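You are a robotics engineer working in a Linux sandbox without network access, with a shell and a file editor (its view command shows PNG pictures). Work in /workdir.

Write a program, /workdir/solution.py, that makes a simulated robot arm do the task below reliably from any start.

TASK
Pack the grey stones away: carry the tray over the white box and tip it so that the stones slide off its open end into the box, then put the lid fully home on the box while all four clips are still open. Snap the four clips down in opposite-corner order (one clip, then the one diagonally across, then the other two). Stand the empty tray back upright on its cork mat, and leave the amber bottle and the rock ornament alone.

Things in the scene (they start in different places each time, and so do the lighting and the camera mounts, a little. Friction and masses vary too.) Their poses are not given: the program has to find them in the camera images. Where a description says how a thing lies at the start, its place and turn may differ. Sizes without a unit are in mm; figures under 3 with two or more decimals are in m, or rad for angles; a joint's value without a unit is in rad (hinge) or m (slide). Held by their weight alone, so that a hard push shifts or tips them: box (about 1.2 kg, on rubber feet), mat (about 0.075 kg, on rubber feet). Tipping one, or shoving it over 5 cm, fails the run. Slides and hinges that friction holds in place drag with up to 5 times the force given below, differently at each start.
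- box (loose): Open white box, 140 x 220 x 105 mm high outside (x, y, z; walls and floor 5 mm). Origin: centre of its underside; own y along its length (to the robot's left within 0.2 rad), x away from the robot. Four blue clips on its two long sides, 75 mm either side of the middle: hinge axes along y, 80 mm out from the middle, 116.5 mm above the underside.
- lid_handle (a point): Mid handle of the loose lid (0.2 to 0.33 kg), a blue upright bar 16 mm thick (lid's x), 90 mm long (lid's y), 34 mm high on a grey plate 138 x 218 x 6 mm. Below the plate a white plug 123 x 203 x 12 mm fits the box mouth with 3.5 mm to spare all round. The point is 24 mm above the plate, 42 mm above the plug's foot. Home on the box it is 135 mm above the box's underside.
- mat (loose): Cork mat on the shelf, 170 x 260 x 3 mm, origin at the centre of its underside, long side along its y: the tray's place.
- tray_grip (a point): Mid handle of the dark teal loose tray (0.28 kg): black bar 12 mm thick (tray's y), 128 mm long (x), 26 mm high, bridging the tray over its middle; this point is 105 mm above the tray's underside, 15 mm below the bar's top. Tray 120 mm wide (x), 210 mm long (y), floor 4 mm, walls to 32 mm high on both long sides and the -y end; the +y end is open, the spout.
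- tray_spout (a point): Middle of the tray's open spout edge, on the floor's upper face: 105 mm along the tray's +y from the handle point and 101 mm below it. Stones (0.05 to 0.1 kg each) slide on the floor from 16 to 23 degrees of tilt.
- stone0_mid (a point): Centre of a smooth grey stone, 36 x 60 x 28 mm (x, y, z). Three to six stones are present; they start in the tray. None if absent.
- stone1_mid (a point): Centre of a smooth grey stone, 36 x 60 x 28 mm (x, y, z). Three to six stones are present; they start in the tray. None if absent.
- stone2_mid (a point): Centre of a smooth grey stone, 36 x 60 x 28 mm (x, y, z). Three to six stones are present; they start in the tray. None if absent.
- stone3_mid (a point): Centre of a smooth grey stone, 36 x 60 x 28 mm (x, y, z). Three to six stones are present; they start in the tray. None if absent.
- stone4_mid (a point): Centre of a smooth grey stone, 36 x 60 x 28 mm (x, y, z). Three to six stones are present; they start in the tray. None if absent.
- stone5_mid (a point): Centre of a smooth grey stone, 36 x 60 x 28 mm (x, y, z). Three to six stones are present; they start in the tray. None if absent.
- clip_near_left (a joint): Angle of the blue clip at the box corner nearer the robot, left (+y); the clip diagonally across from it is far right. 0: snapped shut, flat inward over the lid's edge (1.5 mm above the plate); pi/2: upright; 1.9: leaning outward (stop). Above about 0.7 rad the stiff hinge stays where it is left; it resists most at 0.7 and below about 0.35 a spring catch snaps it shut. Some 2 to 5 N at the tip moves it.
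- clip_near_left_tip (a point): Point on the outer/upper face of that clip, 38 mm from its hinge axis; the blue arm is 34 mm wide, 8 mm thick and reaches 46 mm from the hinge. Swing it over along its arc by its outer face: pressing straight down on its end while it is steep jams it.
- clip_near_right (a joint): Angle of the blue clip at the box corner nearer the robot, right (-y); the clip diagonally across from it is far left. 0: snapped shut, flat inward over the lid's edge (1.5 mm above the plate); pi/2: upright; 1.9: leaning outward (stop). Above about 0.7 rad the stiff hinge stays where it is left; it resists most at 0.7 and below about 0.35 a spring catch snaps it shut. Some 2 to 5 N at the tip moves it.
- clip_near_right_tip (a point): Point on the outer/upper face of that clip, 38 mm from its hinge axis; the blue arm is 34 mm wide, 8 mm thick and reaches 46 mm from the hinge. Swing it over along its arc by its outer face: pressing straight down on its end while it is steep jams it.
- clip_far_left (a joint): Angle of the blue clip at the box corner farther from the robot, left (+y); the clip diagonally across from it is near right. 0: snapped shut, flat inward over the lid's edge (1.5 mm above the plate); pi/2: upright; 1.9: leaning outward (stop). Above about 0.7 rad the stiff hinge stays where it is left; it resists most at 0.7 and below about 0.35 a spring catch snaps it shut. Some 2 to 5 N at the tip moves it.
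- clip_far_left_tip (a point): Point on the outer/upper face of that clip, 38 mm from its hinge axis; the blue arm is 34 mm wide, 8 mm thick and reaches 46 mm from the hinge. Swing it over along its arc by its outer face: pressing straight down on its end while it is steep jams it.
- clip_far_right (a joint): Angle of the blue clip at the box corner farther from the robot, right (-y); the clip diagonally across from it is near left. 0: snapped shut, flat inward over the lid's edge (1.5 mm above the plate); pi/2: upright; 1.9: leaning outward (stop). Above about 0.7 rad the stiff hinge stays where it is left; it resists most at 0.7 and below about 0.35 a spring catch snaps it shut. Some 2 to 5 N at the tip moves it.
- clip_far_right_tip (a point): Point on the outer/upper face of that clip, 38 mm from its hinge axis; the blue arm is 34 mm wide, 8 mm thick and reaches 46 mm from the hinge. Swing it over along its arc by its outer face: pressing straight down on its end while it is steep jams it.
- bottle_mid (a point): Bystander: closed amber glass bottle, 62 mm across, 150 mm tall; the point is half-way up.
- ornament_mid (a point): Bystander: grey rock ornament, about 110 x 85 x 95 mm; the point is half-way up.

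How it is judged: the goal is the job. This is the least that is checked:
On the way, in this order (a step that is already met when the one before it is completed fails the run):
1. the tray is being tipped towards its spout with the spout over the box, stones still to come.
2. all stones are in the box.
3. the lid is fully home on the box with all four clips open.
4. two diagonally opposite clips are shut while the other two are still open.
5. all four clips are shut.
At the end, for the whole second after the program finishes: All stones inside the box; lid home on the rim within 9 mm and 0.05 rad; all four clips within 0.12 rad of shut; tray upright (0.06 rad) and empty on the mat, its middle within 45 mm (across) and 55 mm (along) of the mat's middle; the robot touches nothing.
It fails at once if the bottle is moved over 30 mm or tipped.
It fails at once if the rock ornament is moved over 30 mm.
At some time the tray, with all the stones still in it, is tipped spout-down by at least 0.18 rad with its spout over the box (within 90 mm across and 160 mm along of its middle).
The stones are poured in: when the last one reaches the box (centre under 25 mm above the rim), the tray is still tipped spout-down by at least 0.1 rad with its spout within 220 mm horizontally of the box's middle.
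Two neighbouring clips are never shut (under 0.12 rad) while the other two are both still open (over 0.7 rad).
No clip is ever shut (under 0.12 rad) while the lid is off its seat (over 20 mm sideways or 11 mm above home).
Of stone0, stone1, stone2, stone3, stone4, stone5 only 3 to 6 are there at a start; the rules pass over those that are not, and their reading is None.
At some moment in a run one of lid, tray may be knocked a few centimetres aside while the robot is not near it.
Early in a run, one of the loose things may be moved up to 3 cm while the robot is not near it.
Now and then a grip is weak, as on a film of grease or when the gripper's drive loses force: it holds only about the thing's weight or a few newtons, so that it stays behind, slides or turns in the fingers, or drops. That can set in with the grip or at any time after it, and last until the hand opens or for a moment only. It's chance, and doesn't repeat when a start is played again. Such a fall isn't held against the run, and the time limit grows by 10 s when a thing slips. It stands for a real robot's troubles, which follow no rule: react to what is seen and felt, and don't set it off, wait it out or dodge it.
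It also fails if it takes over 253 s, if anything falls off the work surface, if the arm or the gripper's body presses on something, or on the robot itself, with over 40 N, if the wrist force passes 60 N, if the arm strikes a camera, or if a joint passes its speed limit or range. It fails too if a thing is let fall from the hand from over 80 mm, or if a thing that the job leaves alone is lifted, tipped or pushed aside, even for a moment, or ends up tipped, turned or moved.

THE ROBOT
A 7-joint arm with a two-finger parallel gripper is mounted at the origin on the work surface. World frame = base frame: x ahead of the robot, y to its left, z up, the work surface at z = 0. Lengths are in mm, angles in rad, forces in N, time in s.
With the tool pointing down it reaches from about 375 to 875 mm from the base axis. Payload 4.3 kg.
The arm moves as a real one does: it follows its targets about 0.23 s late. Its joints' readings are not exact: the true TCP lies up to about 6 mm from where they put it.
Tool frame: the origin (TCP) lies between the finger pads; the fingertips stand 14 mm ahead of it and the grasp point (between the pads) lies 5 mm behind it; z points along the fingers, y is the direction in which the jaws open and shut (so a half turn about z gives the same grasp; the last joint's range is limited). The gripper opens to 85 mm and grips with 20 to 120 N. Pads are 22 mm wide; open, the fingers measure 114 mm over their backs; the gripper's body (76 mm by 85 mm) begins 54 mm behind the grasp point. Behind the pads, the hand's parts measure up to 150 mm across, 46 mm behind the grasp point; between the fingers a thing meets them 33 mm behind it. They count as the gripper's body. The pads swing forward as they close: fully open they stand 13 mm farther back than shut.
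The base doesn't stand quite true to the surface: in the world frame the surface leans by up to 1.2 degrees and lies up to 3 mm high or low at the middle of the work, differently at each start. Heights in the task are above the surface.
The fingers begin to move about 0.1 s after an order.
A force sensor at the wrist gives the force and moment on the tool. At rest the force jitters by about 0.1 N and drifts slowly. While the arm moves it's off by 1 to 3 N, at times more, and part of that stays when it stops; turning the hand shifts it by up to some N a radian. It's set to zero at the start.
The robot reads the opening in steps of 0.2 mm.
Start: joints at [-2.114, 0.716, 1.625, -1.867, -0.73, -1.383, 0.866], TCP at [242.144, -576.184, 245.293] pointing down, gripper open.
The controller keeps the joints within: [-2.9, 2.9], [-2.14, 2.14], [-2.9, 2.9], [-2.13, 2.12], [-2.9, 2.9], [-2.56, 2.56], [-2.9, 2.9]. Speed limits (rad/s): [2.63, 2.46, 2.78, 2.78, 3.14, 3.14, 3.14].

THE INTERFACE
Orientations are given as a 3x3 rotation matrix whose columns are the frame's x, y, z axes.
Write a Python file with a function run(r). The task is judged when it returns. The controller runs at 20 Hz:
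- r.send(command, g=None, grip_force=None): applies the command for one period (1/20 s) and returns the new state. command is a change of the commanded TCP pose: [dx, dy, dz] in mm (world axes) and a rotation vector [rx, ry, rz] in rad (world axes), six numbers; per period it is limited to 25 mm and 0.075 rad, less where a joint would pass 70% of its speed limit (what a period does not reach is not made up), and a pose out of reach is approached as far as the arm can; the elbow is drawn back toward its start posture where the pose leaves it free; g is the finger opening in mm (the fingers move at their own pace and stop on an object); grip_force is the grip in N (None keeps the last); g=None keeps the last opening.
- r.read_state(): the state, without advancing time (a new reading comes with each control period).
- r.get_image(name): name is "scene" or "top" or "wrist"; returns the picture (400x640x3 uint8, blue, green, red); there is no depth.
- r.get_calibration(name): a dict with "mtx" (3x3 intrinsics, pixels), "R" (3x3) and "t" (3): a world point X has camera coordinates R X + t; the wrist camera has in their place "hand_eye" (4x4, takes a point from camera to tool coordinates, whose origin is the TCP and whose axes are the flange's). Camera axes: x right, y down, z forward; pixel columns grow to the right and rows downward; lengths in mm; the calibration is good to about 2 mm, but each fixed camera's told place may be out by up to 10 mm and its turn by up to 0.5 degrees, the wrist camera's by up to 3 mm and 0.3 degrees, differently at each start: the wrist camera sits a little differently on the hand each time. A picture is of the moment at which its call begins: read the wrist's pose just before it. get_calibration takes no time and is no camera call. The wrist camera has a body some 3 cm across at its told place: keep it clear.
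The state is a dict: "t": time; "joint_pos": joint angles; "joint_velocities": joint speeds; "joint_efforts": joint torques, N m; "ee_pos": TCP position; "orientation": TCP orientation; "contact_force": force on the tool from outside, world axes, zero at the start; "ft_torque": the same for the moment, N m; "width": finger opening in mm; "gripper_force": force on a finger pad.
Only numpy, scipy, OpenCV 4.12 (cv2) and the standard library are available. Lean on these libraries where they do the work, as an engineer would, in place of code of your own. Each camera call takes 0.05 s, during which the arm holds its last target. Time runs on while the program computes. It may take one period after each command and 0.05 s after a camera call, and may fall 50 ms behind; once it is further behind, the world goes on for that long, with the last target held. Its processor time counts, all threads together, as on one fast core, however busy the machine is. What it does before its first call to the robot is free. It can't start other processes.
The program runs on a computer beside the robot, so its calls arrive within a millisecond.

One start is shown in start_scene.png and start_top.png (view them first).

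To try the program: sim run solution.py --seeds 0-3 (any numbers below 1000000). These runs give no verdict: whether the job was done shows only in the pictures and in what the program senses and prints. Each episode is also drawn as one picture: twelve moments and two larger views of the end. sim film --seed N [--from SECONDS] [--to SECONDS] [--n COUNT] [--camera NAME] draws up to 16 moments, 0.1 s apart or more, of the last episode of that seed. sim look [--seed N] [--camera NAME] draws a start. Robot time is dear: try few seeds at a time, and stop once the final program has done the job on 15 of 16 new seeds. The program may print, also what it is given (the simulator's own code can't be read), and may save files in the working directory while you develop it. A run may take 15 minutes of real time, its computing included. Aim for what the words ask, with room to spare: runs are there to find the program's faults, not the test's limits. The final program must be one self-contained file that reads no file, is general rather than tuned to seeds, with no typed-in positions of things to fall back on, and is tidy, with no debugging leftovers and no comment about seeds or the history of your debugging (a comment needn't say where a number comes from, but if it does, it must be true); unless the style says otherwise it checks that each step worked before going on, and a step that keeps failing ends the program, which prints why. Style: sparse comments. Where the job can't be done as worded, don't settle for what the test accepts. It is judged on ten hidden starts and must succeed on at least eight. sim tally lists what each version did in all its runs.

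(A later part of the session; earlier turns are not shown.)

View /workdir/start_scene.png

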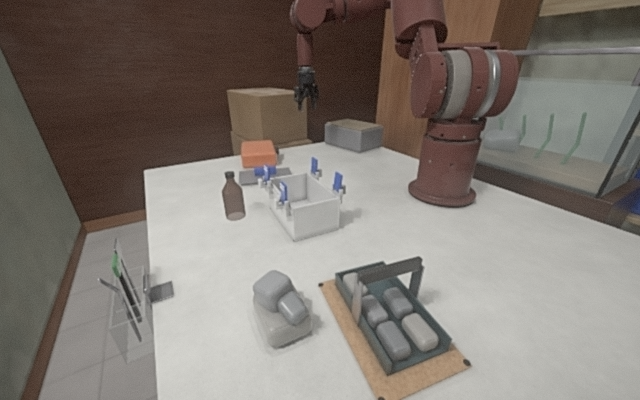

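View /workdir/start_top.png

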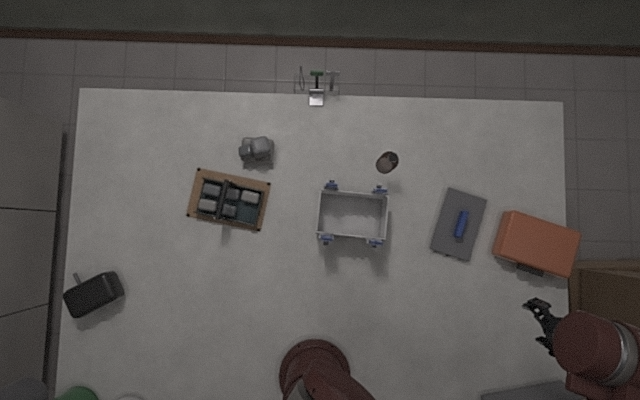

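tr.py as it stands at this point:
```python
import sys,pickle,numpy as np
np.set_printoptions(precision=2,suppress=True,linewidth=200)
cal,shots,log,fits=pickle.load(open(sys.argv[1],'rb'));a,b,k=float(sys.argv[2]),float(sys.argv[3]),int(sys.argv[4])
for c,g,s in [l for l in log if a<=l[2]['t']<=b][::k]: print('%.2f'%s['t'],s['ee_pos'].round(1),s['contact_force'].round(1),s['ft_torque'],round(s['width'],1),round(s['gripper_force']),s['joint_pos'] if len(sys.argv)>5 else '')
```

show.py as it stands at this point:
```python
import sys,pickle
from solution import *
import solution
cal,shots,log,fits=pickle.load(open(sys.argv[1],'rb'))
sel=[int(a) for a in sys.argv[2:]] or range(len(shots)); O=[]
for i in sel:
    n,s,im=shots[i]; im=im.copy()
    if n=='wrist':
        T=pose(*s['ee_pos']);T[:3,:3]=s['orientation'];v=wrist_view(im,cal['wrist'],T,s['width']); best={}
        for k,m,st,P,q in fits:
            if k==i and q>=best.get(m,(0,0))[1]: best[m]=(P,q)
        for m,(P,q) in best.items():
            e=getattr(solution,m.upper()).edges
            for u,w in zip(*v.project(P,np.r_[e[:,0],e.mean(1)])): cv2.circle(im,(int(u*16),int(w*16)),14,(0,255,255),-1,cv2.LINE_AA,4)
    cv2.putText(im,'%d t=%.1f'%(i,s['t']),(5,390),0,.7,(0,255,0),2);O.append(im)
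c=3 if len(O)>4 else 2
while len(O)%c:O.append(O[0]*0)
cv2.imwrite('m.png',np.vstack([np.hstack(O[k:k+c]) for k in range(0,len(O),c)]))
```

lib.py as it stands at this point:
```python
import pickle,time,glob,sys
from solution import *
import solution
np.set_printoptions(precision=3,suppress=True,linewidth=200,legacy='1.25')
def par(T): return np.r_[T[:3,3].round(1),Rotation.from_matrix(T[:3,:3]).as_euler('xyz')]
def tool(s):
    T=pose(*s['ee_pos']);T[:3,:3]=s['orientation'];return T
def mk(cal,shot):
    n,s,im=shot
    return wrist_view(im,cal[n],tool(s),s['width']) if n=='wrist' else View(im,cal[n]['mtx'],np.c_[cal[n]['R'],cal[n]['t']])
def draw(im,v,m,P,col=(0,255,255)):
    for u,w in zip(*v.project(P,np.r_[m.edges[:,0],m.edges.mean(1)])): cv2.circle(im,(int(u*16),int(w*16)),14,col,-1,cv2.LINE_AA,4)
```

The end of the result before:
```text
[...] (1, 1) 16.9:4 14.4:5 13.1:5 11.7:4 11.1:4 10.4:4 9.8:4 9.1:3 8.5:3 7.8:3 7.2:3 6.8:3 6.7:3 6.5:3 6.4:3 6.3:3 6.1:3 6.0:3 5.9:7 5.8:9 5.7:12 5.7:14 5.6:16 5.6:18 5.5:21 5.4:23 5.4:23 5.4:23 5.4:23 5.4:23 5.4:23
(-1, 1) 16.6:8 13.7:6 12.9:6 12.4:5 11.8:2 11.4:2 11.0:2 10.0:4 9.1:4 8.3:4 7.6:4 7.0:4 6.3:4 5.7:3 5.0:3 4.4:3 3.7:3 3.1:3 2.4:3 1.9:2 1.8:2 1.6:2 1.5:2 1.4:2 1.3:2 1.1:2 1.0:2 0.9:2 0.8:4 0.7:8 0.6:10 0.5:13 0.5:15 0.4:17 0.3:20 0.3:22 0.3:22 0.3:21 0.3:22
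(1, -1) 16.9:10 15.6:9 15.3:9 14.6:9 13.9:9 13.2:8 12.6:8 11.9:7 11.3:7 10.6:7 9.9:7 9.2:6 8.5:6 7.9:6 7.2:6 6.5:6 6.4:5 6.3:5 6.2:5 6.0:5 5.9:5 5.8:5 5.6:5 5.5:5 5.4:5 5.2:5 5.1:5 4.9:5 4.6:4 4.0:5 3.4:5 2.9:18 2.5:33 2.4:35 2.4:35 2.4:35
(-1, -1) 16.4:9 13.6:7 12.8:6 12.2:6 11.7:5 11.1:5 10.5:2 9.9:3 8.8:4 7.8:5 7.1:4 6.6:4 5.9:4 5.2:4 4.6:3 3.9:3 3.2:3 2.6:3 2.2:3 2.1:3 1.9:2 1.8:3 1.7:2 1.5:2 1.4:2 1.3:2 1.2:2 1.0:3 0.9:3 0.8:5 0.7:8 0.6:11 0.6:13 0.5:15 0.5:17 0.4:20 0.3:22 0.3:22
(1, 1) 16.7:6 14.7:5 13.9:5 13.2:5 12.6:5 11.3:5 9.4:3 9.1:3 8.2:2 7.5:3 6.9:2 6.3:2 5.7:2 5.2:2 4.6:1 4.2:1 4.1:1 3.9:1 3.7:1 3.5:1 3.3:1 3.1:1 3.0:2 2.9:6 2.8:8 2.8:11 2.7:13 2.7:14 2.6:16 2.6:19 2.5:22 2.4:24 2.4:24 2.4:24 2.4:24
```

```bash
cd /workdir; for f in $(grep -o 'd/r_[0-9]*.pkl' o.txt); do cp $f old/f_$(basename $f); done; grep -A32 r_33991 o.txt | grep fit; python3 tr.py d/r_33991.pkl 48.2 50.2 2; echo; python3 tr.py d/r_33991.pkl 56 104 15; echo; python3 tr.py d/r_2140.pkl 108.8 110.3 2; python3 show.py d/r_33991.pkl 8 10 12 14; python3 -c "
from lib import *
O=[]
for f in sorted(glob.glob('old/[cf]_*.pkl')):
    cal,shots,log,fits=pickle.load(open(f,'rb'));k=[k for k,m,st,P,q in fits if m=='box'][-1];O.append(cv2.resize(cv2.convertScaleAbs(shots[k][2][10:245,242:402],alpha=1.4),None,fx=2,fy=2,interpolation=cv2.INTER_CUBIC))
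cv2.imwrite('m.png',np.vstack([cv2.imread('m.png'),np.hstack(O[:4]),np.hstack(O[4:])]))"; ls old/[cf]_*
```

View /workdir/m.png

```text
       fit 4 14.3 tray [473.2   345.      9.5    -0.003   0.004   0.209] 0.87
       fit 5 19.2 tray [ 539.    -197.6    179.3     -0.007    0.002    0.081] 0.81
       fit 6 30.4 tray [476.    353.1    38.5    -0.003   0.005   0.224] 0.84
       fit 11 50.9 lid [ 542.3   -431.9      8.2      0.019   -0.007    1.498] 0.65
       fit 12 55.2 lid [526.6   -57.    180.1     0.042  -0.018  -3.066] 0.75
       fit 13 87.3 lid [526.8   -56.7   179.4     0.042  -0.026  -3.062] 0.78
48.23 [ 541.2 -434.    55.1] [ 0.2 -0.8 -0.4] [-0. -0. -0.] 34.0 0 
48.33 [ 542.6 -432.9   48.2] [ 0.2 -0.1 -0.5] [ 0.01 -0.01 -0.01] 34.0 0 
48.42 [ 543.6 -432.    42.4] [-0.2  0.2  0.1] [-0.   -0.02  0.01] 34.0 0 
48.52 [ 543.8 -431.7   38.2] [0.1 0.  0.7] [ 0.   -0.01 -0.  ] 34.0 0 
48.62 [ 543.8 -431.8   36.2] [-0.3 -0.5  0.3] [ 0.01 -0.01 -0.01] 34.0 0 
48.73 [ 544.  -432.    35.8] [ 0.2 -0.1  0.4] [-0.   -0.01 -0.01] 34.0 0 
48.83 [ 544.  -432.3   35.8] [-0.2  0.   0.7] [ 0.01 -0.01  0.  ] 34.0 0 
48.92 [ 544.  -432.3   35.6] [-0.3 -0.1  0.5] [ 0.   -0.02 -0.  ] 34.0 0 
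49.02 [ 544.  -432.1   35.1] [-0.1  0.1  0.5] [ 0.02 -0.02  0.  ] 34.0 0 
49.12 [ 544.1 -432.5   35. ] [-4.9 -6.  29.7] [-1.52  1.09 -0.07] 24.3 15 
49.23 [ 544.4 -432.6   35.1] [-4.  -2.4 15.1] [-0.59  0.79 -0.06] 24.1 7 
49.33 [ 544.6 -432.5   35.1] [-3.3 -2.7 13.9] [-0.73  0.64 -0.04] 24.1 7 
49.42 [ 545.1 -432.1   35.3] [-1.8 -0.3  2. ] [-0.23  0.23 -0.03] 22.2 6 
49.52 [ 545.8 -431.8   35.7] [-0.2 -0.2  0.1] [-0.    0.01 -0.  ] 20.0 0 
49.62 [ 546.1 -431.4   36.4] [ 0. -0.  0.] [-0.   -0.02  0.  ] 18.1 0 
49.73 [ 545.7 -431.3   37.1] [ 0.  -0.2 -1.7] [-0.08 -0.02  0.  ] 16.1 2 
49.83 [ 544.9 -431.2   37.5] [ 0.1 -0.2 -2.5] [ 0.01 -0.01  0.  ] 15.7 20 
49.92 [ 544.1 -431.1   37.8] [-0.2  0.2 -1.9] [-0.02 -0.02 -0.01] 15.7 20 
50.02 [ 543.7 -431.3   38.5] [ 0.3 -0.2 -2.7] [-0.01 -0.01 -0.01] 15.7 20 
50.12 [ 543.8 -431.5   39.9] [-0.  -0.1 -2.7] [-0.01  0.   -0.01] 15.7 20 

56.02 [526.4 -55.3 204.1] [ 0.8  0.5 -2.1] [ 0.03  0.01 -0.  ] 15.0 64 
56.77 [525.6 -54.3 160.3] [-0.1 -0.4 -2.6] [ 0.05  0.01 -0.01] 15.0 64 
57.52 [527.7 -54.7 147.1] [ 0.4 -0.4 -2.7] [ 0.03  0.01 -0.01] 15.0 64 
58.27 [527.6 -54.4 145.6] [ 0.5 -0.1 -2.6] [ 0.04  0.02 -0.01] 15.0 64 
59.02 [527.6 -54.5 143.7] [ 0.1 -0.2 -2.1] [ 0.03  0.02 -0.  ] 15.0 64 
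59.77 [527.6 -54.5 141.7] [ 0.2  0.1 -2.6] [ 0.04  0.01 -0.01] 15.0 64 
60.52 [527.6 -54.5 139.8] [ 0.2  0.3 -1.9] [ 0.05  0.03 -0.01] 15.0 64 
61.27 [527.6 -54.5 137.8] [ 0.1  0.1 -2.4] [ 0.04  0.02 -0.01] 15.0 64 
62.02 [527.6 -54.5 135.9] [ 0.5  0.3 -2.1] [ 0.02  0.03 -0.01] 15.0 64 
62.77 [528.2 -54.5 135. ] [-0.7  0.2  1.7] [-0.42  0.45 -0.14] 15.0 65 
63.52 [530.  -52.  146.7] [ 0.1  0.  -2.7] [0.04 0.03 0.  ] 15.0 64 
64.28 [529.8 -51.8 146.7] [ 0.2  0.2 -2.5] [ 0.05  0.01 -0.01] 15.0 64 
65.03 [529.8 -51.7 144.2] [-0.1  0.1 -2.7] [0.02 0.01 0.01] 15.0 64 
65.78 [530.3 -51.8 142.3] [ 0.8 -0.1 -2.5] [ 0.04  0.01 -0.01] 15.0 64 
66.53 [530.5 -51.8 140.5] [ 0.2  0.2 -2.5] [ 0.05  0.03 -0.02] 15.0 64 
67.28 [530.7 -51.9 138.9] [-0.5 -0.3  3.4] [ 0.46 -0.1   0.04] 15.0 65 
68.03 [528.  -54.  146.7] [ 0.4  0.2 -2.4] [ 0.04  0.01 -0.01] 15.0 64 
68.78 [527.4 -54.5 146.7] [ 0.2  0.2 -2.6] [ 0.04  0.01 -0.01] 15.0 64 
69.53 [527.5 -54.2 144. ] [ 0.2  0.3 -2.2] [ 0.05  0.02 -0.02] 15.0 64 
70.28 [527.9 -54.3 142.1] [-0.   0.2 -2.3] [ 0.04  0.02 -0.  ] 15.0 64 
71.03 [528.2 -54.3 140.3] [-0.1 -0.3 -2.2] [ 0.04  0.02 -0.  ] 15.0 64 
71.78 [528.4 -54.3 138.4] [-0.1  0.3 -2.2] [ 0.04  0.03 -0.01] 15.0 64 
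72.53 [528.7 -54.3 136.6] [ 0.6  0.5 -2.7] [ 0.04  0.01 -0.02] 15.0 64 
73.28 [528.  -54.3 134.7] [1.5 1.4 3.3] [-0.3   0.04  0.05] 15.0 65 
74.03 [529.9 -51.  145.7] [ 0.2  0.3 -1.7] [ 0.05 -0.01  0.  ] 15.0 64 
74.78 [529.7 -51.9 146.7] [-0.  -0.  -2.7] [0.04 0.02 0.  ] 15.0 64 
75.53 [529.4 -52.7 144.6] [ 0.1 -0.5 -2.3] [ 0.04  0.02 -0.  ] 15.0 64 
76.28 [530.6 -51.9 143. ] [ 0.4  0.2 -2.5] [ 0.05  0.01 -0.01] 15.0 64 
77.03 [531.  -51.9 141.2] [ 0.5  0.3 -2.2] [ 0.04  0.01 -0.01] 15.0 64 
77.78 [530.2 -52.  138.9] [-1.  -0.7  3.1] [ 0.39 -0.02  0.05] 15.0 65 
78.53 [527.7 -52.7 144.1] [ 0.7  0.4 -2.8] [ 0.05  0.03 -0.01] 15.0 64 
79.28 [528.  -54.4 146.8] [ 0.1 -0.1 -2.1] [ 0.03  0.   -0.  ] 15.0 64 
80.03 [528.3 -54.1 146.9] [ 0.2 -0.  -3. ] [ 0.04  0.   -0.01] 15.0 64 
80.78 [527.7 -55.  146.1] [ 0.1  0.1 -2.6] [ 0.03  0.   -0.01] 15.0 64 
81.53 [528.2 -54.5 144.8] [ 0.1 -0.1 -2.7] [ 0.04  0.01 -0.  ] 15.0 64 
82.28 [529.  -54.3 143.1] [ 0.2  0.5 -2.6] [ 0.03  0.03 -0.01] 15.0 64 
83.03 [528.1 -54.3 140.8] [-0.1  0.1 -2.6] [ 0.05  0.02 -0.01] 15.0 64 
83.78 [527.8 -54.3 138.7] [ 0.1  0.2 -2.5] [ 0.04  0.02 -0.01] 15.0 64 
84.53 [528.3 -54.3 136.9] [ 0.3  0.2 -2.2] [ 0.04  0.02 -0.01] 15.0 64 
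85.28 [528.  -54.3 134.9] [-0.2  0.7  1.6] [-0.17  0.26 -0.08] 15.0 65 
86.03 [522.9 -53.  155.9] [-0.7  0.5 -3.3] [ 0.04  0.04 -0.02] 15.0 64 
86.78 [527.2 -52.7 215.2] [ 0.3  0.1 -2.7] [ 0.05 -0.01 -0.01] 15.0 64 
87.58 [527.2 -54.6 215.8] [ 0.4 -0.  -2.6] [ 0.03 -0.01 -0.01] 15.0 64 
88.33 [527.3 -54.8 190.3] [ 0.6 -0.  -2.8] [ 0.04  0.01 -0.01] 15.0 64 
89.08 [527.6 -54.2 148.9] [-0.1 -0.7 -2.9] [ 0.03 -0.01  0.  ] 15.0 64 
89.83 [527.9 -54.1 145.7] [-0.1 -0.1 -2. ] [ 0.03  0.01 -0.  ] 15.0 64 
90.58 [527.8 -54.1 143.8] [-0.  -0.2 -2.3] [ 0.03 -0.01 -0.  ] 15.0 64 
91.33 [527.8 -54.1 141.8] [ 0.2  0.2 -1.9] [ 0.04  0.   -0.  ] 15.0 64 
92.08 [527.8 -54.2 139.9] [ 0.4  0.2 -2.4] [ 0.04 -0.01 -0.01] 15.0 64 
92.83 [527.8 -54.2 137.9] [-0.   0.3 -2.7] [ 0.03 -0.   -0.01] 15.0 64 
93.58 [527.8 -54.1 136. ] [ 0.6  0.2 -1.9] [ 0.03 -0.01 -0.01] 15.0 64 
94.33 [527.9 -54.1 134.6] [-0.1  2.6  4.1] [-0.15  0.14 -0.08] 15.0 65 
95.08 [529.4 -50.8 145.8] [ 0.2 -0.2 -2.5] [ 0.03 -0.02  0.  ] 15.0 64 
95.83 [528.6 -51.8 145.8] [ 0.1  0.1 -2.8] [ 0.02 -0.01 -0.  ] 15.0 64 
96.58 [529.2 -52.1 143.8] [ 0.1 -0.3 -2. ] [ 0.03  0.   -0.01] 15.0 64 
97.33 [530.3 -51.5 142.2] [ 0.  -0.  -2.6] [0.03 0.   0.01] 15.0 64 
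98.08 [528.9 -51.5 139.6] [-0.1 -0.2 -2.7] [ 0.03 -0.   -0.  ] 15.0 64 
98.83 [528.9 -51.5 137.6] [ 0.3 -0.2 -2.2] [ 0.03 -0.01  0.01] 15.0 64 
99.58 [528.9 -51.6 135.7] [ 0.3  0.  -2.4] [ 0.04  0.   -0.01] 15.0 64 
100.33 [528.9 -51.5 133.7] [ 0.1 -0.1 -2.5] [ 0.03  0.   -0.  ] 15.0 64 
101.08 [528.9 -51.5 131.8] [ 0.5 -0.3 -2.4] [ 0.03 -0.01 -0.01] 15.0 64 
101.83 [528.9 -51.5 129.8] [ 0.1  0.2 -2.4] [ 0.03 -0.01  0.  ] 15.0 64 
102.58 [529.  -51.6 128. ] [-0.1 -1.6  2.5] [0.29 0.17 0.04] 15.0 65 
103.33 [529.  -51.6 127.8] [-0.   0.   0.6] [0.02 0.   0.  ] 44.9 0 

108.80 [441.2  84.  173. ] [0.1 0.3 0.3] [-0.01  0.02  0.02] 0.0 0 
108.90 [443.   84.7 173.1] [-0.5  0.2  0.1] [-0.01  0.    0.02] 0.0 0 
109.00 [445.2  85.4 172.7] [ 0.   0.5 -0.2] [ 0.   -0.    0.02] 0.0 0 
109.10 [446.6  84.8 172.3] [-0.5  0.2 -0.1] [-0.01  0.02  0.01] 0.0 0 
109.20 [448.8  83.2 172.2] [-5.4  7.5  5.2] [1.39 0.87 0.08] -0.0 4 
109.30 [452.2  82.3 172.5] [-8.9 12.6 23.2] [2.31 1.29 0.13] -0.0 12 
109.40 [455.9  82.1 173.1] [-8.   9.3 29.8] [1.79 1.09 0.11] -0.0 14 
109.50 [459.8  81.6 173.5] [-5.   8.7 32. ] [1.57 0.58 0.09] -0.0 14 
109.60 [463.8  81.1 173.7] [-1.4  7.9 32.5] [1.39 0.02 0.1 ] -0.0 13 
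109.70 [467.7  80.5 173.5] [ 0.2  6.  12.9] [0.92 0.02 0.07] -0.0 5 
109.80 [469.5  79.2 172.1] [-3.5  2.   4.5] [0.43 0.44 0.03] -0.0 2 
109.90 [472.5  78.4 170.6] [-2.9  1.   5.2] [0.23 0.38 0.01] -0.0 2 
110.00 [476.1  77.9 169.5] [-2.7  0.1  3.9] [0.13 0.35 0.01] -0.0 2 
110.10 [479.7  77.4 168.2] [-3.2  0.8  3.5] [0.07 0.37 0.01] -0.0 2 
110.20 [482.8  77.  166.6] [-1.7 -0.7  6. ] [-0.15  0.15  0.  ] 0.0 2 
110.30 [485.5  76.6 164.8] [-1.2 -0.1  6.2] [-0.04  0.04  0.02] -0.0 2 
old/c_r_11223.pkl
old/c_r_13961.pkl
old/c_r_32177.pkl
old/c_r_32605.pkl
old/f_r_15865.pkl
old/f_r_2140.pkl
old/f_r_33991.pkl
old/f_r_9691.pkl
```

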